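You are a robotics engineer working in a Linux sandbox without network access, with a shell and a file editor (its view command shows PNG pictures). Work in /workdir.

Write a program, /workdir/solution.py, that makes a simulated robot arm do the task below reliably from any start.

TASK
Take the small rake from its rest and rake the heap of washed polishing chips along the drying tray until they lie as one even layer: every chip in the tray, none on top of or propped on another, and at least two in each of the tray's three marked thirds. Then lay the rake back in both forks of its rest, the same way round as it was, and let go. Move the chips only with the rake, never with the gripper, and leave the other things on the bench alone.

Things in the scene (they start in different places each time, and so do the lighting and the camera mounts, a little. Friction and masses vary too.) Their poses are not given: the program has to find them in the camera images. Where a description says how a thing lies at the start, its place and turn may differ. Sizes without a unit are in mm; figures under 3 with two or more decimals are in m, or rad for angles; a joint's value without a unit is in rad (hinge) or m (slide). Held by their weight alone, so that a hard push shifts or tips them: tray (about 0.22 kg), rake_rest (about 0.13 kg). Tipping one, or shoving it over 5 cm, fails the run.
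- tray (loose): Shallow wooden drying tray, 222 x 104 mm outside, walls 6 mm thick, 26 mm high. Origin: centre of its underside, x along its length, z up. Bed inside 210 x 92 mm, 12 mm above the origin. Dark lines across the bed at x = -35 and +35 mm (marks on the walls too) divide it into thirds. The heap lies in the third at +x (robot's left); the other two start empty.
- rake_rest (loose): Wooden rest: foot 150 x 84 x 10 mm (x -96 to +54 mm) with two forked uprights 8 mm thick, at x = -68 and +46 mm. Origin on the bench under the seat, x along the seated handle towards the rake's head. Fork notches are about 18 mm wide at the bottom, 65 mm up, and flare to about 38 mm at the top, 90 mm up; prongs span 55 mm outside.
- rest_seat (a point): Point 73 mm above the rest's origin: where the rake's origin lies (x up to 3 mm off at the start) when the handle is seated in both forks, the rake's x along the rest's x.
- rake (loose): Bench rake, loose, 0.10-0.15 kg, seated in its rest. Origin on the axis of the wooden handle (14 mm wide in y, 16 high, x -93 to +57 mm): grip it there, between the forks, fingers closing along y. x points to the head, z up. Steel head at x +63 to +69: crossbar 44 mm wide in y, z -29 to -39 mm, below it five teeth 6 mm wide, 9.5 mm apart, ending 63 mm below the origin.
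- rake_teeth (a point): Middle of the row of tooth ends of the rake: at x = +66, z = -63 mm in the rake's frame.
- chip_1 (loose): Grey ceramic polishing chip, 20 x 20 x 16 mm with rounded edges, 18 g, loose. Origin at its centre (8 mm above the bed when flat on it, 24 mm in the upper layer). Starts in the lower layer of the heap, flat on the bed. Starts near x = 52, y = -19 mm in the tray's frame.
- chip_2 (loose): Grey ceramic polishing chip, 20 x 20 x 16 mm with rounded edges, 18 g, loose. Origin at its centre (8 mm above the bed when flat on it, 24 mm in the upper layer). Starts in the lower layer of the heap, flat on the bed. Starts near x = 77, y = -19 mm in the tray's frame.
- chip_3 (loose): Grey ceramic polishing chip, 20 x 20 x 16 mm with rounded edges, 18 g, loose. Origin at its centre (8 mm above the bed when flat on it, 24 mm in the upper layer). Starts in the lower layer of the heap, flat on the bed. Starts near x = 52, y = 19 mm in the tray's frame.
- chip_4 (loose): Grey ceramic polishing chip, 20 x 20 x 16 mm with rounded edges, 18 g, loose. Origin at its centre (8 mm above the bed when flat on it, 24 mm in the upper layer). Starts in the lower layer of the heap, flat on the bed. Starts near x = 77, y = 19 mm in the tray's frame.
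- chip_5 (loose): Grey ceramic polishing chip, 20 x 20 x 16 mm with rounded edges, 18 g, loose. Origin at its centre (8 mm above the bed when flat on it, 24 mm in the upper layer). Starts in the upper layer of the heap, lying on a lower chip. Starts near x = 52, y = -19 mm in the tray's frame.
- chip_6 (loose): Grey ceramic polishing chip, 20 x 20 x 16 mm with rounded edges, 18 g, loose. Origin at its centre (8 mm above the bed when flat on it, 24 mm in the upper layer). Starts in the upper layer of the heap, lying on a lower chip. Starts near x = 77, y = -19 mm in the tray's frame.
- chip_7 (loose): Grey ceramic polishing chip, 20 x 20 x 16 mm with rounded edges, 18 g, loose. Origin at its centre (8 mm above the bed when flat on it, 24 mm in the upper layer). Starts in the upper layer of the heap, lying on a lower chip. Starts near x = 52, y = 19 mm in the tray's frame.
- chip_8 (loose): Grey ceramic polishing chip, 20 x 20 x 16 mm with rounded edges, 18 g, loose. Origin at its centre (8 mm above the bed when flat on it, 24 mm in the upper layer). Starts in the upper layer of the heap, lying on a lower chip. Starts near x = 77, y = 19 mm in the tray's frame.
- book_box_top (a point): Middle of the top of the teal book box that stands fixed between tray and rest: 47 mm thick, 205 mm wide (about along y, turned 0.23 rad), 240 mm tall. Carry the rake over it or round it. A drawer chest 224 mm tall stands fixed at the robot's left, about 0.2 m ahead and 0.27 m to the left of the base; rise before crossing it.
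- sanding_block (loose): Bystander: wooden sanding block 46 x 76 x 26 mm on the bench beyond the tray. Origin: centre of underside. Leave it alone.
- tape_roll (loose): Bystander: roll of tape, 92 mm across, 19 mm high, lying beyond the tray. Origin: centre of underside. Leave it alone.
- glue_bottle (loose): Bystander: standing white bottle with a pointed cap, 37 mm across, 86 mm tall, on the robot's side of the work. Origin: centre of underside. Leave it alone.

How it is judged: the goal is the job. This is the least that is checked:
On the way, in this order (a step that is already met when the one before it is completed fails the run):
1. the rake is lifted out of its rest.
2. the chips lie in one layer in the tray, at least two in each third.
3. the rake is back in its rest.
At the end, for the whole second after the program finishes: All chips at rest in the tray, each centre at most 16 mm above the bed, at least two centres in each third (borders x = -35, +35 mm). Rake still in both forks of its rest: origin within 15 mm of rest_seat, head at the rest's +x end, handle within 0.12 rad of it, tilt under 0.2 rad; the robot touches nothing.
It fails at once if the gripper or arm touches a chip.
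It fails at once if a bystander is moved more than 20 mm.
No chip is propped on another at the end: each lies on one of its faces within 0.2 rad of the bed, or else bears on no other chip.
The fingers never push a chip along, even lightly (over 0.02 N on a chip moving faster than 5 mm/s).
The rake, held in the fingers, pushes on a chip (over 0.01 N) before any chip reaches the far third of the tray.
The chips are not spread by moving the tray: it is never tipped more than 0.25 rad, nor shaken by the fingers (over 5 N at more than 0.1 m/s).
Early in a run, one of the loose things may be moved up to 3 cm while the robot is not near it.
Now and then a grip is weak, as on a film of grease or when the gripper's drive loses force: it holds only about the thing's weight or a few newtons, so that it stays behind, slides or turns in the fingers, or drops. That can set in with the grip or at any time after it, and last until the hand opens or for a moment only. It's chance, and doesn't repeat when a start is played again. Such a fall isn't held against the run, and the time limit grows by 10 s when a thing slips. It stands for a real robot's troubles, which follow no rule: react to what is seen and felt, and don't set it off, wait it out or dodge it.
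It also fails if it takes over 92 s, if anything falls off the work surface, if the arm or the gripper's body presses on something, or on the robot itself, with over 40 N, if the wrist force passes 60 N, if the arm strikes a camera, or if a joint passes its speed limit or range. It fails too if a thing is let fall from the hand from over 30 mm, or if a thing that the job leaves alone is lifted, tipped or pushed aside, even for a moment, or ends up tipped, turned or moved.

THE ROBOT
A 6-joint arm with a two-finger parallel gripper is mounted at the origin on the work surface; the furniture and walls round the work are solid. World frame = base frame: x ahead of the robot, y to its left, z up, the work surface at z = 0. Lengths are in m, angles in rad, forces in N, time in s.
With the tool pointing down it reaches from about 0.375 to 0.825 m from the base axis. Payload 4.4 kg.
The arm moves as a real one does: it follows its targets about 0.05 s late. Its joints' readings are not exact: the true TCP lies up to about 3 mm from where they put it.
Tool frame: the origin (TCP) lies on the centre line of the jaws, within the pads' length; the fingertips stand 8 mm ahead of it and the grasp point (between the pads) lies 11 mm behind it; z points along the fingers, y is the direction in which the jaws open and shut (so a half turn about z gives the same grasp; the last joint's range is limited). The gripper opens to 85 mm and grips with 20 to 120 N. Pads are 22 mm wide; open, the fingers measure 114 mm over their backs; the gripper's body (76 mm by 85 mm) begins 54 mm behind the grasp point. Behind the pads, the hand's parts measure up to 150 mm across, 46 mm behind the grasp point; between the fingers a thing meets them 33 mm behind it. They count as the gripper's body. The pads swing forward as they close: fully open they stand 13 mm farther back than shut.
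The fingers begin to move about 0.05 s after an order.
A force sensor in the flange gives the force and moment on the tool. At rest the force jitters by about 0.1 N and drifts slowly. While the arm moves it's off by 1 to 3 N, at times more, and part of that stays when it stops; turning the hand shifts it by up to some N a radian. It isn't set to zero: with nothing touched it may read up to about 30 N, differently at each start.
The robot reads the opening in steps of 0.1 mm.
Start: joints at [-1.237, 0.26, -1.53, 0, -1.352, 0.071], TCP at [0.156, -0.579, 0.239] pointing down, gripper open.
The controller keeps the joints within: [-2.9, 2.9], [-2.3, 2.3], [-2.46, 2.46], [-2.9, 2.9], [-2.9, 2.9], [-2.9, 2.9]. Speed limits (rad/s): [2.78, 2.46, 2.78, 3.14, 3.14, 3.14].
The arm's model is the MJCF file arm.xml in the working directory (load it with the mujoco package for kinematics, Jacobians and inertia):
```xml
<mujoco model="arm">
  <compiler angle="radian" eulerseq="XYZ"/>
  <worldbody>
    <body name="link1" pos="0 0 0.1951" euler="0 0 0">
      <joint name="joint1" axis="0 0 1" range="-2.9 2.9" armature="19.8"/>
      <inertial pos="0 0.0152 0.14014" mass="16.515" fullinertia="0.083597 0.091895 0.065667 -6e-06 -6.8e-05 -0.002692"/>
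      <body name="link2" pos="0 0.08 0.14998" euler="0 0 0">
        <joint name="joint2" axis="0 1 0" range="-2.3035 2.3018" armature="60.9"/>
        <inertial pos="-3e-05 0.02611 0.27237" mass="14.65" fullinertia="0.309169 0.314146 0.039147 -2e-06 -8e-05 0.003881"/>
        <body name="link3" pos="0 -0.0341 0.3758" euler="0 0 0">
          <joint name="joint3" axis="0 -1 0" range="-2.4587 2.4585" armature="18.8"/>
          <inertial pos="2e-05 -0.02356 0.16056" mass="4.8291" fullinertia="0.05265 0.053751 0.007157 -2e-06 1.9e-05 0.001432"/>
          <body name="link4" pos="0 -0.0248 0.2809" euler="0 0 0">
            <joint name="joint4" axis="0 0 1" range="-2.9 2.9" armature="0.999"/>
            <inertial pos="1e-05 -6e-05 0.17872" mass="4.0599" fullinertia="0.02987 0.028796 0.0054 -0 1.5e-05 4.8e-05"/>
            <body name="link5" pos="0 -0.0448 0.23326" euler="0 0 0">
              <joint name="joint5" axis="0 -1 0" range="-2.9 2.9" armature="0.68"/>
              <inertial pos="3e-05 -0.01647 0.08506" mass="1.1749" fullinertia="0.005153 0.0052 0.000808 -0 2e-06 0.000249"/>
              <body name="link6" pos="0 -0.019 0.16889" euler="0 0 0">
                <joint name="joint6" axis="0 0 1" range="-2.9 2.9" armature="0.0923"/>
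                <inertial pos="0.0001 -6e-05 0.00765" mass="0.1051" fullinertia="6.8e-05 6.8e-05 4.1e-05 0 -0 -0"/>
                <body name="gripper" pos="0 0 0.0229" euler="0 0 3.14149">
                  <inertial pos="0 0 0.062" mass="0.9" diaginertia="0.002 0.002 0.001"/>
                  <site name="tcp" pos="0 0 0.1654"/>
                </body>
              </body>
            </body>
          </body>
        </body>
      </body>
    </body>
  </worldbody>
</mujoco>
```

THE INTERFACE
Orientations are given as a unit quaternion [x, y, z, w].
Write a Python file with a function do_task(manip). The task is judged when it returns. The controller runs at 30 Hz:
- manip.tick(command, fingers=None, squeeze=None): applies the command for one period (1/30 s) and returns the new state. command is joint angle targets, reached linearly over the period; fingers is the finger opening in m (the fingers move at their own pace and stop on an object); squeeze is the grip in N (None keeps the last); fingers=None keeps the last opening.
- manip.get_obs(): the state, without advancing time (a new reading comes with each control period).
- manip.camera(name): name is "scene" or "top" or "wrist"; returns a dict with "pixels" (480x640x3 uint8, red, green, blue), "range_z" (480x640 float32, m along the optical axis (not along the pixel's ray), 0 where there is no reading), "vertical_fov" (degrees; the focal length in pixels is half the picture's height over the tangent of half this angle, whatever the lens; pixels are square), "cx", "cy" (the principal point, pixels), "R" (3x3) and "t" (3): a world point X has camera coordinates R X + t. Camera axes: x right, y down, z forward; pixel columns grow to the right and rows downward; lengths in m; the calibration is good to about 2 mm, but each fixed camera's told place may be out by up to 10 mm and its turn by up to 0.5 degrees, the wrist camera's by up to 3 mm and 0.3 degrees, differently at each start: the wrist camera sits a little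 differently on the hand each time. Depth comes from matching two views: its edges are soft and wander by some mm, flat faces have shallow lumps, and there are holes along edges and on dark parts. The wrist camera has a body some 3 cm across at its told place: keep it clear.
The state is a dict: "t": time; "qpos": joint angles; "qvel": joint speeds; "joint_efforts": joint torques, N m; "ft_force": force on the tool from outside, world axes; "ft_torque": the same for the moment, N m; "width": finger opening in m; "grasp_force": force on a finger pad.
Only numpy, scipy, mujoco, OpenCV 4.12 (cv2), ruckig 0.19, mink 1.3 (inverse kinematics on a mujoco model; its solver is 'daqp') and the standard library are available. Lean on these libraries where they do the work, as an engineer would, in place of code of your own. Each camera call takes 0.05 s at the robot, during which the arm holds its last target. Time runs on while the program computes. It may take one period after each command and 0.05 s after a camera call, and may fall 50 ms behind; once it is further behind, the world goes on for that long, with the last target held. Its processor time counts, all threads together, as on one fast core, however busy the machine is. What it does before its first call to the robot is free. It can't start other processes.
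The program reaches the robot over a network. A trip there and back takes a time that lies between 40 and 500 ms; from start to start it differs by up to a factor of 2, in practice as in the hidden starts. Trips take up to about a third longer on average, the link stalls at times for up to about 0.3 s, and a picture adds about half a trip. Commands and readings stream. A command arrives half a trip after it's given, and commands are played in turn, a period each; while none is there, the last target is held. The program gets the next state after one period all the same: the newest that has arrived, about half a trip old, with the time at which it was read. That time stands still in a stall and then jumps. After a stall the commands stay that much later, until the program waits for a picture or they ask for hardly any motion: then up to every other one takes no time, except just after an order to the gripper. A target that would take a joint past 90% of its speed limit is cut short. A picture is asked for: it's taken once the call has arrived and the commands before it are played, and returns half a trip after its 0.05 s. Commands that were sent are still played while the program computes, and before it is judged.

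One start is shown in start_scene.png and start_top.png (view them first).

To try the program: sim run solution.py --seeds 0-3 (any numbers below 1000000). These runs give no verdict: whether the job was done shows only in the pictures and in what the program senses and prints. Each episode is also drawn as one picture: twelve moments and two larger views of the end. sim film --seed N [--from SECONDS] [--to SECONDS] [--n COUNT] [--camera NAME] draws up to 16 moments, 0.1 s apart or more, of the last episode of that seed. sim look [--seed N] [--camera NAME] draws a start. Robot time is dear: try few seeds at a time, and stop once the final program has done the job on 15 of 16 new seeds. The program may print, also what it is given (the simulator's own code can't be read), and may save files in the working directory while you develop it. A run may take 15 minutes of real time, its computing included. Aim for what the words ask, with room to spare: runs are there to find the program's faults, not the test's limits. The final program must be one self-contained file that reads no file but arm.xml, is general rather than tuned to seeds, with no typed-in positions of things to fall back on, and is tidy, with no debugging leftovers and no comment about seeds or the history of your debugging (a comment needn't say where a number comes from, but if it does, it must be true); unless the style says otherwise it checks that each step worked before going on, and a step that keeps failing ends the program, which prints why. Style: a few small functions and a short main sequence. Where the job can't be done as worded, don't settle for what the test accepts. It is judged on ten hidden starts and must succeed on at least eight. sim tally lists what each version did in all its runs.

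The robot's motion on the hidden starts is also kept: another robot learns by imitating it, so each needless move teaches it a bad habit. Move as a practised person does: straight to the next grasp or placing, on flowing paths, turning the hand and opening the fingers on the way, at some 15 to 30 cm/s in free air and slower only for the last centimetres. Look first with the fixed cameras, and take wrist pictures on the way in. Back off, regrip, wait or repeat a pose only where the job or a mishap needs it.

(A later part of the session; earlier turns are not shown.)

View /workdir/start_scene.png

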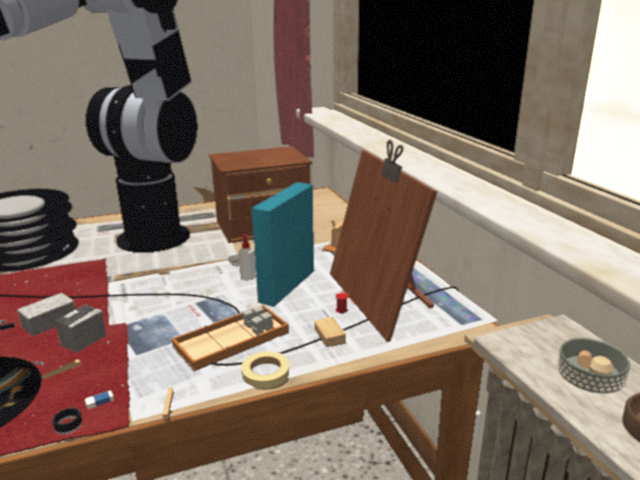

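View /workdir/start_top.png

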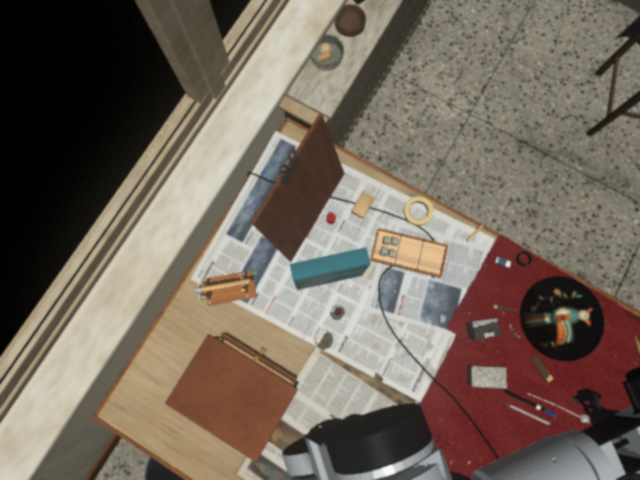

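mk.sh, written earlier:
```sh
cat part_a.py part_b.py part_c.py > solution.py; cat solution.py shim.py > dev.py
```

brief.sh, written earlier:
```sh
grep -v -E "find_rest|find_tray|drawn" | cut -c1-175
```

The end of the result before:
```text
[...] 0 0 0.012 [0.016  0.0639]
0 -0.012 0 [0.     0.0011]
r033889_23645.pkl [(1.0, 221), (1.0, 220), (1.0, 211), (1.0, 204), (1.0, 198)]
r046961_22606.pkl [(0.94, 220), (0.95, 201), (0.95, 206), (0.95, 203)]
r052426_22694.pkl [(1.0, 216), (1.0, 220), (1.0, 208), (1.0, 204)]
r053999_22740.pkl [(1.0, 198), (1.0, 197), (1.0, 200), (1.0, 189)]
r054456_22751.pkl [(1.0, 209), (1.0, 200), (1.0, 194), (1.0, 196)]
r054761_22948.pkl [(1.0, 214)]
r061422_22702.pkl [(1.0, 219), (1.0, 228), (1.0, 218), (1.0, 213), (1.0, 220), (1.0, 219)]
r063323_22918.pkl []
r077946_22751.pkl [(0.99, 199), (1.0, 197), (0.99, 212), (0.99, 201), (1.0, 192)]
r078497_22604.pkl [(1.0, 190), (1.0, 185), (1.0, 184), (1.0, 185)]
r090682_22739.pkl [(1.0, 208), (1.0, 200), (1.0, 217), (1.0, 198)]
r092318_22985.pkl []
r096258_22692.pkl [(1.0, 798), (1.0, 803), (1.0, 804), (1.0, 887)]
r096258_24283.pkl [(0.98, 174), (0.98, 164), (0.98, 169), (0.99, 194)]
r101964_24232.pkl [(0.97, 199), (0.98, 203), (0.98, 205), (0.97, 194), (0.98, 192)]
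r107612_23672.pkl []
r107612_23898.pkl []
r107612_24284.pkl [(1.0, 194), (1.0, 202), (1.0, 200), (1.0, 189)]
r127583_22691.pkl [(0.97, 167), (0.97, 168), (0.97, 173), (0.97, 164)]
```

```bash
cd /workdir && cat part_a.py
```

```bash
cd /workdir && cat part_b.py part_c.py
```

```bash
cd /workdir && cat t17.py; cat t18.py; cat brief.sh; cat mk.sh; ls
```

```text
"""Rake a heap of chips into one even layer, then lay the rake back in its rest.

The top camera gives rough places; wrist pictures taken on the way in give exact ones. Strokes just
over the bottom layer sweep the upper chips down, and a stroke on the bed then shares the chips out.
Poses (4x4) and point clouds are in metres; shapes, chips and strokes are in millimetres.
"""
from collections import namedtuple
from itertools import product

import cv2
import mink
import mujoco
import numpy as np
from numpy.linalg import inv, norm
from scipy import ndimage, optimize, signal
from scipy.spatial.distance import cdist
from scipy.spatial.transform import Rotation

cv2.setNumThreads(1)

DT = 1 / 30
FAST, BRISK, NEAR, SLOW = 0.28, 0.2, 0.08, 0.055   # m/s, from free air down to contact
TURN_RATE, JOINT_RATE = 1.2, 1.8        # rad/s: of the hand, of any one joint
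SWAY_PERIOD = 0.67                      # s, of the arm's own sway after a change of speed
TOUCH, SQUEEZE = 25, 80                 # N: closing on the handle, carrying it
OPEN, EMPTY = 0.04, 0.008               # m: fingers round the handle, fingers holding nothing
BUMP = 25                               # N, a wrist force that stops a move

# Shapes are boxes (x0, x1, y0, y1, z0, z1) in the thing's own frame.
RAKE = [(-93, 57, -7, 7, -8, 8), (53, 61, -8.5, 8.5, -8.5, 8.5), (57, 69, -6, 6, -6, 6),
        (63, 69, -6, 6, -30, 0), (63, 69, -22, 22, -63, -29)]
TRAY = [(-111, 111, -52, 52, 0, 12), (-111, 111, -52, -46, 0, 26), (-111, 111, 46, 52, 0, 26),
        (-111, -105, -52, 52, 0, 26), (105, 111, -52, 52, 0, 26)]
REST = [(-96, 54, -42, 42, 0, 10)] + [
    (x - 4, x + 4, *sorted((side * y0, side * y1)), z0, z1) for x in (-68, 46) for side in (-1, 1)
    for y0, y1, z0, z1 in ((0, 16, 10, 65), (11, 20, 62, 74), (15, 24, 70, 82), (19, 27.5, 78, 90))]
HAND = [(-11, 11, -29, 29, -25, 8), (-19, 19, -52, 52, -60, -25), (-15, 15, -60, 60, -100, -48),
        (-15, 15, -67, 67, -100, -72), (-38, 38, -43, 43, -200, -65), (60, 100, -30, 10, -160, -118)]
SEAT = (0, 0, 0.073)                    # the rake's origin in the rest's frame
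TEETH = (0.066, 0, -0.063)              # middle of the tooth ends in the rake's frame
BED = 12                                # height of the tray's bed
ALL = list(range(6))                    # every degree of freedom of a fit

# Plan views: a band of heights, and the rectangles (x0, x1, y0, y1, in or out) that lie in it.
TRAY_PLAN = [((-20, 7), [(-126, 126, -67, 67, 1), (-116, 116, -57, 57, 0)]),
             ((7, 21), [(-99, 35, -40, 40, 1)]),
             ((17, 34), [(-111, 111, -52, 52, 1), (-105, 105, -46, 46, 0)])]
HEAPED_PLAN = TRAY_PLAN + [((34, 58), [(42, 87, -29, 29, 1), (42, 87, -9, 9, 0)])]
REST_PLAN = [((-20, 7), [(-111, 60, -57, 57, 1), (-101, 60, -47, 47, 0)]),
             ((7, 20), [(-96, 54, -42, 42, 1), (-96, 54, -12, 12, 0),
                        (-76, -60, -30, 30, 0), (38, 54, -30, 30, 0)]),
             ((62, 100), [(-72, -64, -27, 27, 1), (42, 50, -27, 27, 1)]),
             ((-20, 25), [(-98, -84, -28, 28, 1), (-98, -84, -14, 14, 0)])]
SEATED_PLAN = REST_PLAN + [((62, 100), [(-93, 57, -7, 7, 1)]), ((25, 100), [(60, 72, -22, 22, 1)])]

# Spheres (x, y, z, radius) round the camera, wrist and knuckles in the tool's frame, and round the rake.
HAND_SPHERES = np.array([(80, -10, -135, 24), (0, 0, -105, 44), (0, 0, -145, 44), (0, 0, -200, 52),
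                         (0, 0, -270, 62), (0, 50, -88, 17), (0, -50, -88, 17),
                         (0, 36, -45, 17), (0, -36, -45, 17)]) / 1000
RAKE_SPHERES = np.array([(-85, 0, 0, 12), (-45, 0, 0, 12), (60, 12, 0, 14), (60, -12, 0, 14)]) / 1000
HANGING_SPHERES = np.r_[RAKE_SPHERES, np.array([(66, 0, -45, 24), (30, 0, -65, 28)]) / 1000]
WORK_LOW, WORK_HIGH = np.array([0.2, -0.65]), np.array([0.85, 0.65])   # the part of the bench that is mapped


class Failure(Exception):
    """A step cannot be done."""


class Mishap(Exception):
    """A step went wrong and is worth another try."""


# ---------------------------------------------------------------- geometry

def pose(p=(0, 0, 0), yaw=0.0, pitch=0.0, roll=0.0):
    T = np.eye(4)
    T[:3, :3] = Rotation.from_euler("ZYX", [yaw, pitch, roll]).as_matrix()
    T[:3, 3] = p
    return T


def apply(T, points):
    return points @ T[:3, :3].T + T[:3, 3]


def yaw_of(T):
    return np.arctan2(T[1, 0], T[0, 0])


def raised(T, dz):
    return pose((0, 0, dz)) @ T


def withdrawn(tool, distance):
    """The tool moved as nearly straight up as sliding out of the jaws allows."""
    up = (0, 0, 1) - tool[2, 1] * tool[:3, 1]
    return pose(distance * up / norm(up)) @ tool


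def apart(A, B):
    """Distance and angle between two poses."""
    return norm(A[:3, 3] - B[:3, 3]), Rotation.from_matrix(A[:3, :3] @ B[:3, :3].T).magnitude()


def as_row(tool):
    """Position and angles from pointing down; the yaw is kept on the side the last joint can reach."""
    yaw, pitch, roll = Rotation.from_matrix(tool[:3, :3] * (1, -1, -1)).as_euler("ZYX")
    bearing = np.arctan2(tool[1, 3], tool[0, 3])
    return np.r_[tool[:3, 3], bearing + (yaw - bearing + np.pi) % (2 * np.pi) - np.pi, pitch, roll]


def as_tools(rows):
    tools = np.tile(np.eye(4), (len(rows), 1, 1))
    tools[:, :3, :3] = Rotation.from_euler("ZYX", rows[:, 3:]).as_matrix() * (1, -1, -1)
    tools[:, :3, 3] = rows[:, :3]
    return tools


def upright_over(tool):
    """A pose over the tool's with the roll taken out, where the hand can turn freely."""
    return as_tools(np.array([as_row(tool) * (1, 1, 0, 1, 1, 0) + (0, 0, 0.17, 0, 0, 0)]))[0]


def blended_path(start, legs, blend):
    """One pose a period along straight legs (pose, speed), rounded off so as not to set the arm swaying."""
    knots = np.array([as_row(start)] + [as_row(T) for T, _ in legs])
    steps = np.diff(knots, axis=0)
    spans = np.maximum(norm(steps[:, :3], axis=1) / [speed for _, speed in legs],
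                       norm(steps[:, 3:], axis=1) / TURN_RATE)
    times = np.r_[0, np.cumsum(spans + 1e-6)]
    echo = np.r_[0.6, np.zeros(round(SWAY_PERIOD / 2 / DT) - 1), 0.4]
    window = np.convolve(np.hanning(round(blend / DT) + 2)[1:-1], echo)
    t = np.arange(DT, times[-1] + len(window) * DT, DT)
    rows = np.transpose([np.interp(t, times, x) for x in (knots - knots[0]).T])
    return as_tools(knots[0] + signal.lfilter(window, window.sum(), rows, axis=0))


# ---------------------------------------------------------------- the arm

WRIST_CAMERA = pose((0.08016, -0.00967, -0.13551), 1.5700, -0.0004, -0.3156)   # as told, in the tool's frame


class Arm:
    """Streams tool paths to the robot and watches the wrist force and the grip."""

    def __init__(self, manip):
        self.config = mink.Configuration(mujoco.MjModel.from_xml_path("arm.xml"))
        self.task = mink.FrameTask("tcp", "site", position_cost=1.0, orientation_cost=0.3)
        self.limits = [mink.ConfigurationLimit(self.config.model, min_distance_from_limits=0.04)]
        self.manip = manip
        self.obs = manip.get_obs()
        self.q = self.obs["qpos"].copy()
        self.offset = self.obs["ft_force"].copy()   # the force sensor's reading in free air, which drifts
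        self.squeeze = TOUCH
        self.held = None                # the rake's pose in the tool's frame while it is gripped

    def fk(self, q):
        self.config.update(q)
        return self.config.get_transform_frame_to_world("tcp", "site").as_matrix()

    def ik(self, T, q):
        self.config.update(q)
        self.task.set_target(mink.SE3.from_matrix(T))
        for _ in range(2):
            step = mink.solve_ik(self.config, [self.task], 1.0, "daqp", 1e-5, limits=self.limits)
            self.config.integrate_inplace(step, 1.0)
        return self.config.q

    @property
    def tool(self):
        return self.fk(self.q)

    def reaches(self, goal, room_at):
        """Whether the joints get there clear of their limits and of a straight wrist, with room for the forearm."""
        q, over = self.q, as_row(upright_over(goal))
        for T in as_tools(np.r_[np.linspace(as_row(self.tool), over, 12), np.linspace(over, as_row(goal), 8)]):
            q = self.ik(T, q)
            if q[4] > -0.4 or max(apart(self.fk(q), T)) > 0.003:
                return False
        forearm = np.linspace(self.config.data.body("link4").xpos, self.config.data.body("link5").xpos, 4)
        return room_at(forearm).min() > 0.1 and forearm[:, 2].min() > 0.12

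    def check_grip(self):
        if self.held is not None and self.obs["width"] < EMPTY:
            raise Mishap("the rake has left the fingers")

    def joint_path(self, tools):
        """Joint targets for the tool poses, slowed wherever a joint would have to hurry."""
        for T in tools:
            q = self.ik(T, self.q)
            if apart(self.fk(q), T)[0] > 0.005:
                raise Failure("the way leads out of the arm's reach")
            periods = int(np.abs(q - self.q).max() / (JOINT_RATE * DT)) + 1
            yield from np.linspace(self.q, q, periods + 1)[1:]

    def move(self, legs, fingers=None, blend=0.3):
        for self.q in self.joint_path(blended_path(self.tool, legs, blend)):
            if self.held is not None:   # built up gradually, as the pads swing forward under load
                self.squeeze = min(self.squeeze + 2, SQUEEZE)
            self.obs = self.manip.tick(self.q, fingers, self.squeeze)
            self.check_grip()
            self.offset += 0.02 * (self.obs["ft_force"] - self.offset)
            if norm(self.obs["ft_force"] - self.offset) > BUMP:
                self.back_off()
                raise Mishap("the hand has run into something")

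    def back_off(self):
        for self.q in np.linspace(self.q, self.ik(raised(self.fk(self.obs["qpos"]), 0.01), self.q), 10):
            self.obs = self.manip.tick(self.q)

    def set_fingers(self, opening):
        """Work the fingers until they get there or stop on something, and return their opening."""
        self.squeeze, self.held = TOUCH, None
        for _ in range(45):
            self.obs = self.manip.tick(self.q, opening, self.squeeze)
            gripping = opening == 0 and self.obs["grasp_force"] > TOUCH / 2
            if gripping or abs(self.obs["width"] - opening) < 0.006:
                break
        return self.obs["width"]

    def look(self):
        """World points from a wrist picture, less the hand's own, and the tool's pose when it was taken."""
        shot = self.manip.camera("wrist")
        self.obs = self.manip.get_obs()
        self.check_grip()
        tool = inv(WRIST_CAMERA @ np.r_[np.c_[shot["R"], shot["t"]], [(0, 0, 0, 1)]])
        points = cloud(shot, max_step=0.012)
        x, y, z = apply(inv(tool), points).T
        between_pads = (np.abs(y) < 0.0045) & (z > -0.04)
        own = (np.abs(x) < 0.045) & (z < -0.04) | (np.abs(x) < 0.022) & (z < 0.012) & ~between_pads
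        return points[~(own & (np.abs(y) < 0.085))], tool


# ---------------------------------------------------------------- seeing

def cloud(shot, max_step=np.inf):
    """World points of a picture, leaving out those smeared across a step in depth."""
    depth, square = shot["range_z"], np.ones((3, 3), np.uint8)
    step = cv2.dilate(depth, square) - cv2.erode(np.where(depth > 0, depth, np.float32(9)), square)
    v, u = np.nonzero((depth > 0) & (step < max_step))
    focal = len(depth) / 2 / np.tan(np.radians(shot["vertical_fov"]) / 2)
    rays = np.c_[(u - shot["cx"]) / focal, (v - shot["cy"]) / focal, np.ones(len(u))]
    return (rays * depth[v, u, None] - shot["t"]) @ shot["R"]


def levelled(points):
    """The points with heights taken from the plane of the bench."""
    near = points[np.abs(points[:, 2]) < 0.03][::11]
    A = np.c_[near[:, :2], np.ones(len(near))]
    plane = np.array([0, 0, np.percentile(near[:, 2], 35)])
    for tolerance in (0.008, 0.006, 0.004, 0.004):
        on = np.abs(near[:, 2] - A @ plane) < tolerance
        plane = np.linalg.lstsq(A[on], near[on, 2], rcond=None)[0]
    return np.c_[points[:, :2], points[:, 2] - points[:, :2] @ plane[:2] - plane[2]]


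def height_map(points, low, high, cell):
    """The highest point in each cell; NaN where there is none."""
    shape = np.ceil((high - low) / cell).astype(int)
    ij = np.floor((points[:, :2] - low) / cell).astype(int)
    inside = np.all((ij >= 0) & (ij < shape), axis=1)
    heights = np.full(shape, -np.inf)
    np.maximum.at(heights, tuple(ij[inside].T), points[inside, 2])
    return np.where(np.isfinite(heights), heights, np.nan)


def within(points, T, box):
    """The points inside a box in the frame T."""
    low, high = np.reshape(box, (3, 2)).T / 1000
    local = apply(inv(T), points)
    return points[np.all((local > low) & (local < high), axis=1)]


def thinned(points, count):
    return points[np.random.default_rng(0).permutation(len(points))[:count]]


def voxels(points, least=1):
    """One point from each 3 mm cube that holds at least so many."""
    _, first, count = np.unique(np.floor(points / 0.003) @ (1, 1e4, 1e8), return_index=True, return_counts=True)
    return points[first[count >= least]]


def distance_to(shape, T, points):
    """Signed distance in mm from the points to a shape at pose T, its edges a little rounded."""
    low, high = np.array(shape, float).reshape(-1, 3, 2).T[..., None]
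    radius = np.minimum(3, (high - low).min(0) / 4)
    local = 1000 * (points - T[:3, 3]) @ T[:3, :3]
    d = np.abs(local.T[:, None] - (low + high) / 2) - (high - low) / 2 + radius
    return (norm(np.maximum(d, 0), axis=0) + np.minimum(d.max(0), 0) - radius).min(0)


def fit_shape(shape, T, points, free):
    """Refine the pose T of a shape; `free` indexes (x, y, z, yaw, pitch, roll) in its own frame."""
    def moved(values):
        step = np.zeros(6)
        step[free] = values
        return T @ pose(step[:3] / 1000, *step[3:] / 100)

    points = thinned(points, 8000)
    values = np.zeros(len(free))
    for reach, scale in ((8, 3.0), (4, 1.0)):
        near = points[distance_to(shape, moved(values), points) < reach][:1500]
        values = optimize.least_squares(
            lambda v: np.r_[distance_to(shape, moved(v), near), 0.05 * v], values,
            loss="soft_l1", f_scale=scale, x_scale=1.0, max_nfev=12, ftol=1e-4).x
    return moved(values)


def match_plan(points, plan, name, near=None):
    """Where a plan view best fits the heights: anywhere in reach, or close to the pose `near`."""
    if near is None:
        low, high, cell, yaws = WORK_LOW - 0.1, WORK_HIGH + 0.1, 0.006, np.arange(-np.pi, np.pi, 0.14)
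    else:
        low, high, cell = near[:2, 3] - 0.205, near[:2, 3] + 0.205, 0.0035
        yaws = yaw_of(near) + np.arange(-0.36, 0.37, 0.06)
    heights = height_map(points[points[:, 2] < 0.11], low, high, cell)
    floor = np.percentile(heights[np.abs(heights) < 0.03], 35)
    heights = 1000 * (heights - floor)
    bands = [np.where(np.isnan(heights), 0.5, (heights > z0) & (heights < z1)).astype(np.float32)
             for (z0, z1), _ in plan]
    n = int(0.145 / cell)
    x, y = np.mgrid[-n:n + 1, -n:n + 1] * cell * 1000
    best, found = 0.58, None
    for yaw in yaws:
        u, v = x * np.cos(yaw) + y * np.sin(yaw), y * np.cos(yaw) - x * np.sin(yaw)
        score = 0
        for band, (_, rectangles) in zip(bands, plan):
            mask = np.zeros(x.shape, np.float32)
            for x0, x1, y0, y1, value in rectangles:
                mask[(u >= x0) & (u <= x1) & (v >= y0) & (v <= y1)] = value
            score = score + cv2.matchTemplate(band, mask / mask.sum(), cv2.TM_CCORR) / len(plan)
        ij = np.unravel_index(score.argmax(), score.shape)
        if score[ij] > best:
            best, found = score[ij], pose((*(low + (np.array(ij) + n + 0.5) * cell), floor), yaw)
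    if found is None:
        raise Mishap(f"cannot find the {name}")
    return found


def on_surface(T, points, box):
    """The pose T moved up or down until the middle of the box lies in the flat surface seen there."""
    return raised(T, np.median(within(points, T, box)[:, 2]) - T[2, 3] - np.mean(box[4:]) / 1000)


def find_tray(points, near):
    points = points[::3]
    tray = on_surface(match_plan(points, TRAY_PLAN, "tray", near), points, (-98, 98, -40, 40, BED - 6, BED + 6))
    walls = within(points, tray, (-120, 120, -60, 60, 16, 29))
    x, y, _ = np.abs(apply(inv(tray), walls).T)
    return fit_shape(TRAY, tray, walls[(x > 0.1) | (y > 0.042)], [0, 1, 3])


def find_rest(points, near):
    points = points[::3]
    rest = on_surface(match_plan(points, REST_PLAN, "rest", near), points, (-55, 35, -38, 38, 4, 16))
    sides = points[np.abs(apply(inv(rest), points)[:, 1]) > 0.012]
    foot = within(sides, rest, (-105, 60, -50, 50, 7, 13))
    forks = within(sides, rest, (-80, 56, -35, 35, 60, 95))
    return fit_shape(REST, rest, np.r_[thinned(foot, 2 * len(forks)), forks], [0, 1, 3])


def rods(points, count=4):
    """The ends of the most rod-like straight runs of points."""
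    rng = np.random.default_rng(0)
    while count and len(points) > 100:
        count -= 1
        a, b = points[rng.integers(len(points), size=(2, 5000))]
        pairs = np.flatnonzero(np.abs(norm(b - a, axis=1) - 0.07) < 0.035)[:300]
        if not len(pairs):
            return
        way = (b - a)[pairs] / norm((b - a)[pairs], axis=1, keepdims=True)
        span = cdist((a + b)[pairs] / 2, points)
        along = way @ points.T - np.sum(way * (a + b)[pairs] / 2, axis=1, keepdims=True)
        off = np.where(span < 0.12, np.sqrt(np.abs(span ** 2 - along ** 2)), 1)
        best = off[np.argmax(np.sum(off < 0.008, axis=1) - np.sum((off > 0.012) & (off < 0.02), axis=1))]
        run = points[best < 0.01]
        middle = run.mean(0)
        axis = np.linalg.svd(run - middle, full_matrices=False)[2][0]
        yield middle + np.outer(np.percentile((run - middle) @ axis, (1, 99)), axis)
        points = points[best > 0.012]


def rake_poses(ends):
    """The ways a rake could lie with the top of its handle along a rod."""
    for tail, head in (ends, ends[::-1]):
        x, y, z = head - tail
        for end, along in ((tail, 0.091), (head, -0.067)):
            T = pose(end, np.arctan2(y, x), -np.arctan2(z, np.hypot(x, y)))
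            yield from (T @ pose((along, 0, -0.006), roll=roll) for roll in np.arange(-3, 3.1, 0.2))


class Clutter:
    """The slender things round a place in a wrist picture, among which the rake is sought."""
    CELL = 0.003
    BONES = np.array([(x, y, 0) for x in range(-90, 69, 3) for y in (-3, 3)] + [(66, 0, z) for z in range(-30, 0, 2)]
                     + list(product([66], range(-18, 19, 3), range(-60, -30, 4)))) / 1000

    def __init__(self, points, place, bench):
        self.low, self.floor = place[:2, 3] - 0.25, bench.rest[2, 3]
        points = points[np.all(np.abs(points[:, :2] - place[:2, 3]) < 0.25, axis=1)]
        heights = height_map(points, self.low, self.low + 0.5, self.CELL)
        self.top = np.where(np.isnan(heights), 1, ndimage.maximum_filter(np.nan_to_num(heights), 2))
        ground = ndimage.grey_opening(np.nan_to_num(heights, nan=self.floor), 11)
        points = points[(points[:, 2] > self.at(ground, points) + 0.005) & (points[:, 2] < 0.125)]
        points = points[bench.away_from_tall(points)]
        self.points = points[(distance_to(TRAY, bench.tray, points) > 3) & (distance_to(REST, bench.rest, points) > 3)]
        self.sparse = voxels(self.points, least=2)

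    def at(self, grid, points):
        return grid[tuple(np.clip((points[:, :2] - self.low) / self.CELL, 0, len(grid) - 1).astype(int).T)]

    def score(self, T):
        """Points on a rake at pose T, less those crowding its handle and its parts where nothing is."""
        near = self.sparse[norm(self.sparse - T[:3, 3], axis=1) < 0.105]
        gap = np.abs(distance_to(RAKE, T, near))
        x, _, z = apply(inv(T), near).T
        handle = np.sum((gap < 3) & (x < 0.05)) - np.sum((gap > 4) & (gap < 10) & (x < 0.05) & (z > -0.012)) / 2
        head = np.sum((gap < 3) & (x >= 0.05))
        bones = apply(T, self.BONES)
        missing = np.sum((self.at(self.top, bones) < bones[:, 2] - 0.004) | (bones[:, 2] < self.floor - 0.004))
        return min(handle, 10 * head) + 2 * min(head, handle / 3) - 4 * missing


def find_rake(points, bench):
    """The rake's pose, where expected or however it has fallen; None if it is not in the picture."""
    def best_fit(guesses, least):
        fits = guesses + [fit_shape(RAKE, T, clutter.sparse, ALL) for T in guesses]
        return max((T for T in fits if clutter.score(T) > least), key=clutter.score, default=None)

    clutter = Clutter(points, bench.rake, bench)
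    rake = best_fit([bench.rake], 330)
    if rake is None or apart(rake, bench.rake)[1] > 0.2:
        rake = best_fit([T for ends in rods(clutter.sparse)
                         for T in sorted(rake_poses(ends), key=clutter.score)[-3:]], 300)
    if rake is None:
        return None
    return fit_shape(RAKE, rake, clutter.points[distance_to(RAKE, rake, clutter.points) < 3], ALL)


def rake_in_hand(own, held):
    """The rake's pose from its points in the tool's frame; it may have slid or turned between the pads."""
    def explained(T):
        on = own[np.abs(distance_to(RAKE, T, own)) < 3.5]
        return len(on) > 0.75 * len(own) and np.sum(apply(inv(T), on)[:, 2] < -0.02) > 25

    def refit(guesses, some):
        best = min(guesses, key=lambda T: np.minimum(np.abs(distance_to(RAKE, T, some)), 8).sum())
        return fit_shape(RAKE, best, own, [0, 1, 2, 4, 5])

    fitted = refit([held], own)
    if not explained(fitted):
        slips = product(np.arange(-0.6, 1.5, 0.1), (-0.03, 0, 0.03), np.arange(-0.025, 0.026, 0.005))
        fitted = refit([pose(pitch=-turn) @ held @ pose((x, 0, z)) for turn, x, z in slips], own[:200])
        fitted = refit([fitted @ pose((x, 0, 0)) for x in np.arange(-0.05, 0.051, 0.003)], own)
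    if not explained(fitted):
        raise Mishap("cannot make out the rake in the hand")
    return fitted
```

```text


# ---------------------------------------------------------------- chips and strokes

# A stroke of the teeth in the tray's frame: along y = lane from x = start to x = end, `height` above the bed.
Stroke = namedtuple("Stroke", "lane start end height")
DRAG, SHAVE, SKIM, HOVER = 5, 18.5, 20, 44   # tooth heights: in the layer, barely over it, over it, over the heap
CHIP, CHIP_COUNT, BORDER, END_WALL = 20, 8, 35, 105


def chip_cells(points, tray):
    """(x, y, height above the bed) of each square millimetre of the tray that a chip covers."""
    local = 1000 * apply(inv(tray), points) - (0, 0, BED)
    low = np.array([-103, -44])
    heights = height_map(local[(local[:, 2] > -5) & (local[:, 2] < 55)], low, -low, 1)
    gap, nearest = ndimage.distance_transform_edt(np.isnan(heights), return_indices=True)
    heights = ndimage.median_filter(np.where(gap < 1.5, heights[tuple(nearest)], 0), 3)
    covered = ndimage.binary_opening(heights > 12.5, np.ones((5, 5)))
    return np.c_[np.argwhere(covered) + low + 0.5, heights[covered]]


def centres_of(cells, count):
    cv2.setRNGSeed(0)
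    stop = (cv2.TERM_CRITERIA_EPS | cv2.TERM_CRITERIA_MAX_ITER, 30, 0.1)
    return cv2.kmeans(np.float32(cells[:, :2]), count, None, stop, 12, cv2.KMEANS_PP_CENTERS)[2]


def lies_on_a_face(cells, centre):
    top = cells[norm(cells[:, :2] - centre, axis=1) < 5]
    if len(top) < 30:
        return False
    plane = np.linalg.lstsq(np.c_[top[:, :2] - centre, np.ones(len(top))], top[:, 2], rcond=None)[0]
    return np.hypot(*plane[:2]) < 0.17 and plane[2] < 21.8


def find_chips(cells):
    """Centres of the chips, and of those on top of or propped on others. Stacked chips hide the rest."""
    high = cells[cells[:, 2] > 23]
    if len(high) > 60:
        return None, centres_of(high, max(1, round(len(high) / CHIP ** 2)))
    if len(cells) < 0.6 * CHIP_COUNT * CHIP ** 2:
        raise Mishap("cannot see all the chips in the tray")
    chips = centres_of(cells, CHIP_COUNT)
    return chips, chips[[not lies_on_a_face(cells, chip) for chip in chips]]


def skim_strokes(cells, proud, height):
    """Strokes just over the bottom layer that sweep the proud chips off, towards the most free bed."""
    strokes = []
    while len(proud):
        in_row = proud[:, 1] < proud[:, 1].min() + CHIP
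        row, proud = proud[in_row], proud[~in_row]
        lane = np.clip(1.3 * row[:, 1].mean(), -20, 20)
        under = cells[np.abs(cells[:, 1] - lane) < 24]
        options = []
        for way in (-1, 1):
            x, row_x = way * under[:, 0], way * row[:, 0]
            start = row_x.min() - 21
            while np.any((np.abs(x - start) < 6) & (under[:, 2] > height - 1)):
                start -= 2
            last = END_WALL - 12 - np.sum(x > start) / CHIP
            end = min(max(row_x.max() + 62, x.max() + 25), last)
            options.append((last - row_x.max(), Stroke(lane, way * start, way * end, height)))
        strokes.append(max(options)[1])
    return strokes


def shortfall(xs, margin):
    """How far the chips are from lying two in each third, `margin` clear of the borders."""
    xs = np.sort(xs)
    middle = min(max(0, margin - BORDER - a) + max(0, b + margin - BORDER) for a, b in zip(xs[2:5], xs[3:6]))
    return max(0, xs[1] + BORDER + margin) + middle + max(0, BORDER + margin - xs[-2])


def dragged(chips, lane, start, end):
    """The chips' x after a stroke towards +x, how many the rake's ends graze, and the farthest moved."""
    x, y = chips.T.astype(float)
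    moved, grazed = [], 0
    for i in np.argsort(x):
        pushers = [x[j] + CHIP - 1 for j in moved if abs(y[j] - y[i]) < 16]
        if start < x[i] < end + 11:
            if abs(y[i] - lane) < 22:
                pushers.append(end + 11)
            grazed += np.interp(abs(y[i] - lane), (14, 18, 33, 40), (0, 1, 1, 0))
        if pushers and max(pushers) > x[i]:
            x[i] = max(pushers)
            moved.append(i)
    return x, grazed, max(x[moved], default=0)


def drag_stroke(cells, chips):
    """The stroke on the bed, from a gap the teeth fit in, that leaves the chips most evenly spread."""
    even = np.linspace(-80, 80, CHIP_COUNT)
    options = []
    for lane, way in product((20, -20, 10, -10, 0), (-1, 1)):
        taken = np.unique(np.r_[-END_WALL, way * cells[np.abs(cells[:, 1] - lane) < 24, 0]])
        for behind, ahead in zip(taken, taken[1:]):
            if ahead - behind < 11:
                continue
            start = max((behind + ahead) / 2, ahead - 10)
            for end in np.arange(ahead + 5, END_WALL, 5):
                x, grazed, front = dragged(chips * (way, 1), lane, start, end)
                if front > END_WALL - 18:
                    break
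                cost = (3 * shortfall(x, 9) + np.abs(np.sort(x) - even).mean() + 6 * grazed
                        + 2 * max(0, 15 - (ahead - behind)) + 0.03 * (end - start))
                options.append((cost, Stroke(lane, way * start, way * end, DRAG)))
    if not options:
        raise Failure("there is no gap among the chips for the teeth")
    return min(options)[1]


def plan_strokes(cells):
    """The strokes to make before looking again; none once the layer is even."""
    chips, proud = find_chips(cells)
    if len(proud):
        return skim_strokes(cells, proud, SKIM if chips is None else SHAVE)
    return [drag_stroke(cells, chips)] if shortfall(chips[:, 0], 3) > 0 else []


# ---------------------------------------------------------------- the bench and the ways across it

class Bench:
    """Where the things are, as last seen, and how much room there is round them."""
    CELL = 0.01

    def __init__(self, shot):
        points = levelled(cloud(shot))
        self.tray = match_plan(points, HEAPED_PLAN, "tray")
        self.rest = match_plan(points, SEATED_PLAN, "rake in its rest")
        self.rake, self.rake_lost = self.seat, False
        self.chips_even = False
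        robot = (points[:, 0] < 0.3) & (points[:, 1] < 0.1)   # where the arm itself stands at the start
        rest = distance_to([(-105, 80, -50, 50, 0, 105)], self.rest, points) < 10
        heights = np.nan_to_num(height_map(points[~robot & ~rest], WORK_LOW, WORK_HIGH, self.CELL))
        heights = ndimage.grey_opening(ndimage.grey_closing(heights, 2), 2)
        free = np.arange(0.5, 60) * self.CELL > np.where(heights > 0.012, heights, 0)[..., None]
        self.room = ndimage.distance_transform_edt(free, self.CELL) - self.CELL / 2

    @property
    def seat(self):
        return self.rest @ pose(SEAT)

    def room_at(self, points):
        index = (points - (*WORK_LOW, 0)) / self.CELL - 0.5
        return ndimage.map_coordinates(self.room, index.T, order=1, mode="nearest").T

    def away_from_tall(self, points):
        return self.room_at(np.c_[points[:, :2], np.full(len(points), 0.14)]) > 0.015

    def clearance(self, frames, spheres, enough=0.035):
        """For each frame, the least gap between its spheres and the things on the bench other than the rest."""
        frames = np.asarray(frames)
        centres = spheres[:, :3] @ frames[:, :3, :3].transpose(0, 2, 1) + frames[:, None, :3, 3]
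        return np.minimum((self.room_at(centres) - spheres[:, 3]).min(1), enough)

    def route(self, start, goal, spheres, speed=FAST):
        """Legs of a short way from start to goal that keeps the spheres clear."""
        share = np.linspace(0, 1, 41)
        straight = as_tools(np.linspace(as_row(start), as_row(goal), len(share)))
        length, (first, last) = apart(start, goal)[0], self.clearance([start, goal], spheres, 1) - 0.005
        wanted = np.minimum(0.04, np.minimum(first + 0.3 * length * share, last + 0.3 * length * (1 - share)))
        best = np.inf
        for dx, dy, dz, k in product((0, -0.03, 0.03, -0.06, -0.09, -0.12), (0, -0.04),
                                     np.arange(0, 0.25, 0.04), (20, 8, 14, 26, 32)):
            tools = straight.copy()
            tools[:, :3, 3] += np.outer(np.interp(share, [0, share[k], 1], [0, 1, 0]), (dx, dy, dz))
            travel = norm(np.diff(tools[:, :3, 3], axis=0), axis=1).sum()
            if travel < best:
                tight = wanted - self.clearance(tools, spheres, wanted)
                cramped = np.maximum(0, 0.34 - norm(tools[:, :2, 3], axis=1))
                cost = travel * (1 + 250 * np.sum(tight ** 2 + cramped ** 2))
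                if cost < best:
                    best, via = cost, tools[k]
        return [(via, speed), (goal, speed)]


def carried(held, rake=HANGING_SPHERES):
    """Spheres round the hand and the rake in it."""
    return np.r_[HAND_SPHERES, np.c_[apply(held, rake[:, :3]), rake[:, 3]]]


def carry_to(arm, bench, goal):
    """Lift the rake clear of whatever it is in, and carry it to the goal."""
    start, legs = arm.tool, []
    if start[2, 3] < 0.14:
        legs = [(raised(start, 0.015), NEAR), (raised(start, 0.185 - start[2, 3]), BRISK)]
        start = legs[-1][0]
    arm.move(legs + bench.route(start, goal, carried(arm.held)), blend=0.4)


def grip(lean=0.25, along=0.012, depth=0.010, roll=0.0):
    """The tool's pose in the rake's frame: camera over the head, hand leaning towards the tail."""
    return pose(roll=roll) @ pose((along, 0, 0), pitch=-lean, roll=np.pi) @ pose((0, 0, depth))


FINGERTIPS = np.array([(x, y, 0.008, 1) for x in (-0.011, 0.011) for y in (-0.027, 0.027)])
ROLLS = (0, 0.13, -0.13)                # rad, turns about the handle that can give the knuckles room
GRIP_CHOICES = np.array(list(product(np.arange(-0.3, 0.56, 0.05), (0.022, 0.012, 0, -0.015, -0.03),
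                                     (0.010, 0.003, -0.001, -0.004), ROLLS)))
GRIPS = np.array([grip(*choice) for choice in GRIP_CHOICES])
GRIP_COSTS = np.abs(GRIP_CHOICES - (0.25, 0.012, 0.010, 0)) @ (0.03, 0.3, 1.5, 0.08)


def off_square(angle):
    """How far the angle is from the nearest quarter turn."""
    return (angle + np.pi / 4) % (np.pi / 2) - np.pi / 4


def on_its_side(held):
    return held[1, 1] > -0.7


def choose_grasp(arm, bench, points):
    """The plainest grasp of the handle that touches nothing else, here, at the tray or at the rest."""
    roll = np.arctan2(bench.rake[2, 1], bench.rake[2, 2])
    tilt = np.clip(off_square(roll), -0.4, 0.4) * (abs(off_square(roll)) > 0.25 and bench.rake[2, 3] > 0.035)
    upright = bench.rake @ pose(roll=tilt - roll)
    places = [upright]
    if abs(roll) < np.pi / 4:
        places += [bench.seat] + [teeth_at(bench.tray, np.eye(4), END_WALL, y, DRAG) for y in (-20, 20)]
    room = np.array([bench.clearance(place @ GRIPS, HAND_SPHERES, 0.02) for place in places])
    cost = GRIP_COSTS + 100 * np.sum((0.02 - room) ** 2, axis=0)
    floor = bench.rest[2, 3]
    lowest = ((upright @ GRIPS)[:, 2] @ FINGERTIPS.T).min(1)
    others = voxels(within(points, upright, (-200, 160, -90, 90, -90, 220)), least=5)
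    others = others[(distance_to(RAKE, bench.rake, others) > 5) & (others[:, 2] > floor + 0.008)]
    tall = others[others[:, 2] > 0.11]
    others = np.vstack([others] + [tall - (0, 0, dz) for dz in (0.02, 0.04, 0.06, 0.08)])
    for i in np.argsort(cost):
        grasp = upright @ GRIPS[i]
        if (room[0, i] > -0.008 and lowest[i] > floor + 0.002
                and np.sum(distance_to(HAND, grasp, others) < 2.5) < 3 and arm.reaches(grasp, bench.room_at)):
            return grasp
    raise Failure("there is no room to grip the rake where it lies")


def choose_parking(arm, bench):
    """A tool pose that stands the rake on its teeth on a bare patch of the bench nearby."""
    on_side = on_its_side(arm.held)
    here = arm.tool @ arm.held
    if on_side:                         # nearly upright, on teeth and tail, so that it tips the rest of the way
        stances = product((-0.42, 0.42), np.arange(-3, 3.1, 0.3), (-0.31,))
    else:
        stances = product((0,), (0, -0.3, 0.3), (-0.26, -0.13, 0))
    places = np.array([pose((x, y, bench.tray[2, 3] + 0.002))
                       for x, y in product(np.arange(0.34, 0.6, 0.02), np.arange(-0.4, 0.3, 0.03))
                       if norm(bench.rest[:2, 3] - (x, y)) > 0.3])
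    footprint = np.array([(x, 0, 0.005, 0) for x in (0.01, -0.04, -0.08, -0.12, -0.16)])
    options = []
    for roll, turn, pitch in stances:
        spots = places @ pose(yaw=yaw_of(here) + turn)
        tools = spots @ pose((0, 0, 0.022 * abs(roll)), 0, pitch, roll) @ pose(np.negative(TEETH)) @ inv(arm.held)
        lean = np.arccos(-tools[0, 2, 2])
        lowest = (tools[0, 2, :3] @ HAND_SPHERES[:, :3].T + tools[0, 2, 3] - HAND_SPHERES[:, 3]).min()
        if lean < (1.35 if on_side else 1.1) and lowest > 0.006:
            clear = (bench.clearance(spots, footprint, 1) > 0.045) & (bench.clearance(tools, HAND_SPHERES) > 0.03)
            costs = norm(tools[:, :3, 3] - here[:3, 3], axis=1) + 0.2 * pitch
            costs += 0.08 * abs(as_row(tools[np.argmin(costs)])[3] - as_row(arm.tool)[3])
            options += sorted(zip(costs[clear], tools[clear]), key=lambda option: option[0])[:8]
    for _, tool in sorted(options, key=lambda option: option[0])[:200]:
        if arm.reaches(tool, bench.room_at):
            return tool
    raise Failure("there is nowhere to set the rake down for a new grip")


def teeth_at(tray, held, x, y, height, pitch=0.0):
    """The tool pose that puts the rake's teeth at a place in the tray."""
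    return tray @ pose(np.array([x, y, BED + height]) / 1000, pitch=pitch) @ pose(np.negative(TEETH)) @ inv(held)


def tray_view(bench, held):
    """Beside the tray, so that the rake hides none of it; the more the hand leans, the farther back."""
    x = 45 - 180 * np.arcsin(held[2, 0])
    views = [teeth_at(bench.tray, held, x - back, side + back / 6 * np.sign(side), 108 + 0.8 * back)
             for side, back in ((116, 0), (116, 15), (116, 30), (116, 45), (-92, 0), (-92, 30), (116, 60))]
    return views[bench.clearance(views, carried(held, RAKE_SPHERES), 0.04).argmax()]


def stroke_legs(bench, held, stroke):
    """Down, along and up again; with the handle lowered a little if the camera would be short of room."""
    lane, start, end, height = stroke
    pitches = (0, -0.08, -0.16)
    nearest = [teeth_at(bench.tray, held, max(start, end), lane, height, pitch) for pitch in pitches]
    pitch = pitches[bench.clearance(nearest, HAND_SPHERES[:1], 0.015).argmax()]
    back = end + 3 * np.sign(start - end)
    return [(teeth_at(bench.tray, held, x, lane, z, pitch), speed) for x, z, speed in (
        (start, HOVER, BRISK), (start, height + 10, NEAR), (start, height, SLOW),
        (end, height, NEAR if height == DRAG else SLOW), (back, height + 4, SLOW / 2), (back, HOVER, NEAR))]


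# ---------------------------------------------------------------- the steps

def locate_rake(arm, bench):
    """Bring the empty hand over the rake and measure it; search from higher up if it has fallen."""
    for back, height in ((0.015, 0.175), (0.09, 0.28), (0.0, 0.36), (0.2, 0.36))[bench.rake_lost:]:
        over = pose((*bench.rake[:2, 3], height), yaw_of(bench.rake)) @ pose((-back, 0, 0))
        views = [raised(over, dz) @ grip() for dz in (0, 0.02, 0.04, 0.08, 0.12)]
        view = views[bench.clearance(views, HAND_SPHERES, 0.02).argmax()]
        start = withdrawn(arm.tool, 0.05 * (arm.tool[2, 3] < 0.14))
        arm.move([(start, BRISK)] + bench.route(start, view, HAND_SPHERES), fingers=OPEN, blend=0.4)
        points, _ = arm.look()
        if apart(bench.rake, bench.seat)[0] < 0.1:
            seen = inv(bench.rest) @ bench.rake
            bench.rest = find_rest(points, bench.rest)
            bench.rake = bench.rest @ seen
        rake = find_rake(points, bench)
        if rake is not None:
            bench.rake, bench.rake_lost = rake, False
            return points
    raise Failure("cannot find the rake")


def is_seated(bench):
    off = inv(bench.seat) @ bench.rake
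    return norm(off[:3, 3]) < 0.01 and off[0, 0] > np.cos(0.08) and off[2, 2] > np.cos(0.16)


def pick_up(arm, bench, points):
    """Grip the handle; a rake that lay on its side is stood up, to be gripped again."""
    grasp = choose_grasp(arm, bench, points)
    arm.move([(withdrawn(grasp, 0.05), BRISK), (withdrawn(grasp, 0.02), 1.5 * NEAR), (grasp, NEAR)])
    if not 0.011 < arm.set_fingers(0) < 0.021:
        arm.set_fingers(OPEN)
        raise Mishap("the fingers did not close on the handle")
    held = inv(grasp) @ bench.rake
    arm.held = held @ pose(roll=off_square(np.arctan2(held[1, 2], held[1, 1])))   # the pads square it up
    if on_its_side(arm.held):
        set_down(arm, bench)
        raise Mishap("the rake lay on its side")


def set_down(arm, bench):
    """Stand the rake on the bench and let go, so that it can be gripped afresh."""
    parked = choose_parking(arm, bench)
    carry_to(arm, bench, upright_over(parked))
    arm.move([(raised(parked, 0.06), BRISK), (raised(parked, 0.015), NEAR), (parked, SLOW)])
    bench.rake = parked @ arm.held
    arm.set_fingers(OPEN + 0.012)
    if abs(parked[2, 1]) > 0.5:         # the hand is on its side: draw it out lengthwise
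        clear = parked @ pose((0, 0, -0.065))
        arm.move([(clear, NEAR), (raised(clear, 0.08), BRISK), (upright_over(parked), BRISK)])


def look_holding(arm, bench):
    """A wrist picture, which also updates the rake's pose in the hand and tells whether it has slipped."""
    points, tool = arm.look()
    near = within(points, tool, (-110, 130, -28, 28, -60, 120))
    near = near[bench.away_from_tall(near) & (near[:, 2] > tool[2, 3] - 0.115)]
    before, arm.held = arm.held, rake_in_hand(thinned(apply(inv(tool), near), 3000), arm.held)
    slide = norm((arm.held - before)[[0, 2], 3])
    return points, slide > 0.006 or apart(before, arm.held)[1] > 0.15


def spread_chips(arm, bench):
    """Look, rake and look again until the chips lie in one even layer."""
    carry_to(arm, bench, tray_view(bench, arm.held))
    for _ in range(10):
        points, slipped = look_holding(arm, bench)
        bench.tray = find_tray(points, bench.tray)
        if slipped:
            set_down(arm, bench)
            raise Mishap("the rake slipped in the fingers")
        strokes = plan_strokes(chip_cells(points, bench.tray))
        if not strokes:
            bench.chips_even = True
            return
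        legs = [leg for stroke in strokes for leg in stroke_legs(bench, arm.held, stroke)]
        spheres = carried(arm.held, RAKE_SPHERES)
        arm.move(bench.route(arm.tool, legs[0][0], spheres, BRISK) + legs[1:]
                 + bench.route(legs[-1][0], tray_view(bench, arm.held), spheres, BRISK))
    raise Failure("the chips will not lie in one even layer")


def put_back(arm, bench):
    """Look at the rest on the way in, lay the rake in its forks and let go."""
    views = [bench.rest @ pose((x, y, z)) @ inv(arm.held)
             for z in (0.23, 0.26, 0.29) for x in (-0.06, -0.04) for y in (0.06, 0.045, 0.075)]
    carry_to(arm, bench, views[bench.clearance(views, carried(arm.held)).argmax()])
    points, slipped = look_holding(arm, bench)
    expected, bench.rest = bench.rest, find_rest(points, bench.rest)
    if apart(expected, bench.rest)[0] > 0.015:
        raise Mishap("the rest has moved and needs a better look")
    seats = [bench.seat @ pose(roll=roll) @ inv(arm.held) for roll in ROLLS]
    room = bench.clearance(seats, HAND_SPHERES, 0.012)
    seated = seats[np.argmax(room - 0.03 * np.abs(ROLLS))]
    between_forks = -0.04 < inv(arm.held)[0, 3] < 0.027
    if slipped and not (between_forks and room.max() > 0.01):
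        set_down(arm, bench)
        raise Mishap("the rake slipped in the fingers")
    above = raised(seated, 0.105)
    arm.move(bench.route(arm.tool, above, carried(arm.held))
             + [(raised(seated, 0.02), 0.13), (raised(seated, 0.0005), SLOW)])
    bench.rake = bench.seat
    arm.set_fingers(OPEN)


def do_job(arm, bench):
    """Carry on from wherever things stand; True once the chips are even and the rake is seen in its rest."""
    if arm.held is not None and arm.obs["width"] < EMPTY:
        bench.rake, bench.rake_lost = arm.fk(arm.obs["qpos"]) @ arm.held, True
        arm.held = None
        if norm((bench.rake - bench.tray)[:2, 3]) < 0.25:   # it may have fallen on the chips
            bench.chips_even = False
    if arm.held is None:
        points = locate_rake(arm, bench)
        if bench.chips_even and is_seated(bench):
            return True
        pick_up(arm, bench, points)
    if not bench.chips_even:
        spread_chips(arm, bench)
    put_back(arm, bench)
    return False


def do_task(manip):
    arm, mishaps = Arm(manip), []
    try:
        bench = Bench(manip.camera("top"))
        for _ in range(8):
            try:
                if do_job(arm, bench):
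                    print("Done: the chips lie in one even layer and the rake is in its rest.")
                    return
            except Mishap as mishap:
                mishaps.append(str(mishap))
                if mishaps.count(str(mishap)) == 3:
                    raise Failure(f"for the third time, {mishap}")
                print("Trying again:", mishap)
        raise Failure("the rake is still not seen in its rest after eight tries")
    except (Failure, Mishap) as reason:
        print("Stopped:", reason)
```

```text
from rp import *
m=M(glob.glob('data/*_23536.pkl')[0]);A=Arm(m);m.k=4;P,tool=A.look()
own=within(P,tool,(-110,130,-28,28,-60,120));own=thinned(apply(inv(tool),own[own[:,2]>tool[2,3]-.115]),3000);h=rake_in_hand(own,inv(grip()))
for turn,x,z in((.2,0,0),(.5,.01,.005),(.9,-.01,.012),(-.3,.02,0),(0,.015,0),(0,0,.012),(0,-.012,0)):
    D=pose((x,0,z),pitch=-turn);print(turn,x,z,np.round(apart(rake_in_hand(apply(D,own),h),D@h),4))
from rp import *
mn=[]
for f in sorted(glob.glob('data/r*_2[2-4][6-9]*.pkl')+glob.glob('data/*_242*')):
    m=M(f);A=Arm(m);B=Bench(m.camera('top'));A.held=inv(grip());r=[]
    for m.k in range(2,len(m.shots)):
        if not .011<m.get_obs()['width']<.0135: continue
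        try:
            P,s=look_holding(A,B);tool=A.look()[1]
            near=within(P,tool,(-110,130,-28,28,-60,120));near=near[B.away_from_tall(near)&(near[:,2]>tool[2,3]-.115)];own=thinned(apply(inv(tool),near),3000)
            on=own[np.abs(distance_to(RAKE,A.held,own))<3.5];r.append((round(len(on)/len(own),2),int(np.sum(apply(inv(A.held),on)[:,2]<-.02))))
        except Mishap as e: r.append(str(e)[:10])
    print(f[5:],r)
grep -v -E "find_rest|find_tray|drawn" | cut -c1-175
cat part_a.py part_b.py part_c.py > solution.py; cat solution.py shim.py > dev.py
arm.xml
brief.sh
core.py
data
dev.py
e1.py
e2.py
f1.py
f21.py
flt.sh
grab.py
lg.py
log1.txt
main1.py
mk.sh
mysim.py
p1.py
part_a.py
part_b.py
part_c.py
pics
rp.py
sh.py
shim.py
sid.py
solution.py
start_scene.png
start_top.png
t1.py
t10.py
t11.py
t12.py
t13.py
t14.py
t15.py
t16.py
t17.py
t18.py
t2.py
t3.py
t4.py
t5.py
t6.py
t7.py
t8.py
t9.py
u.py
v.py
```

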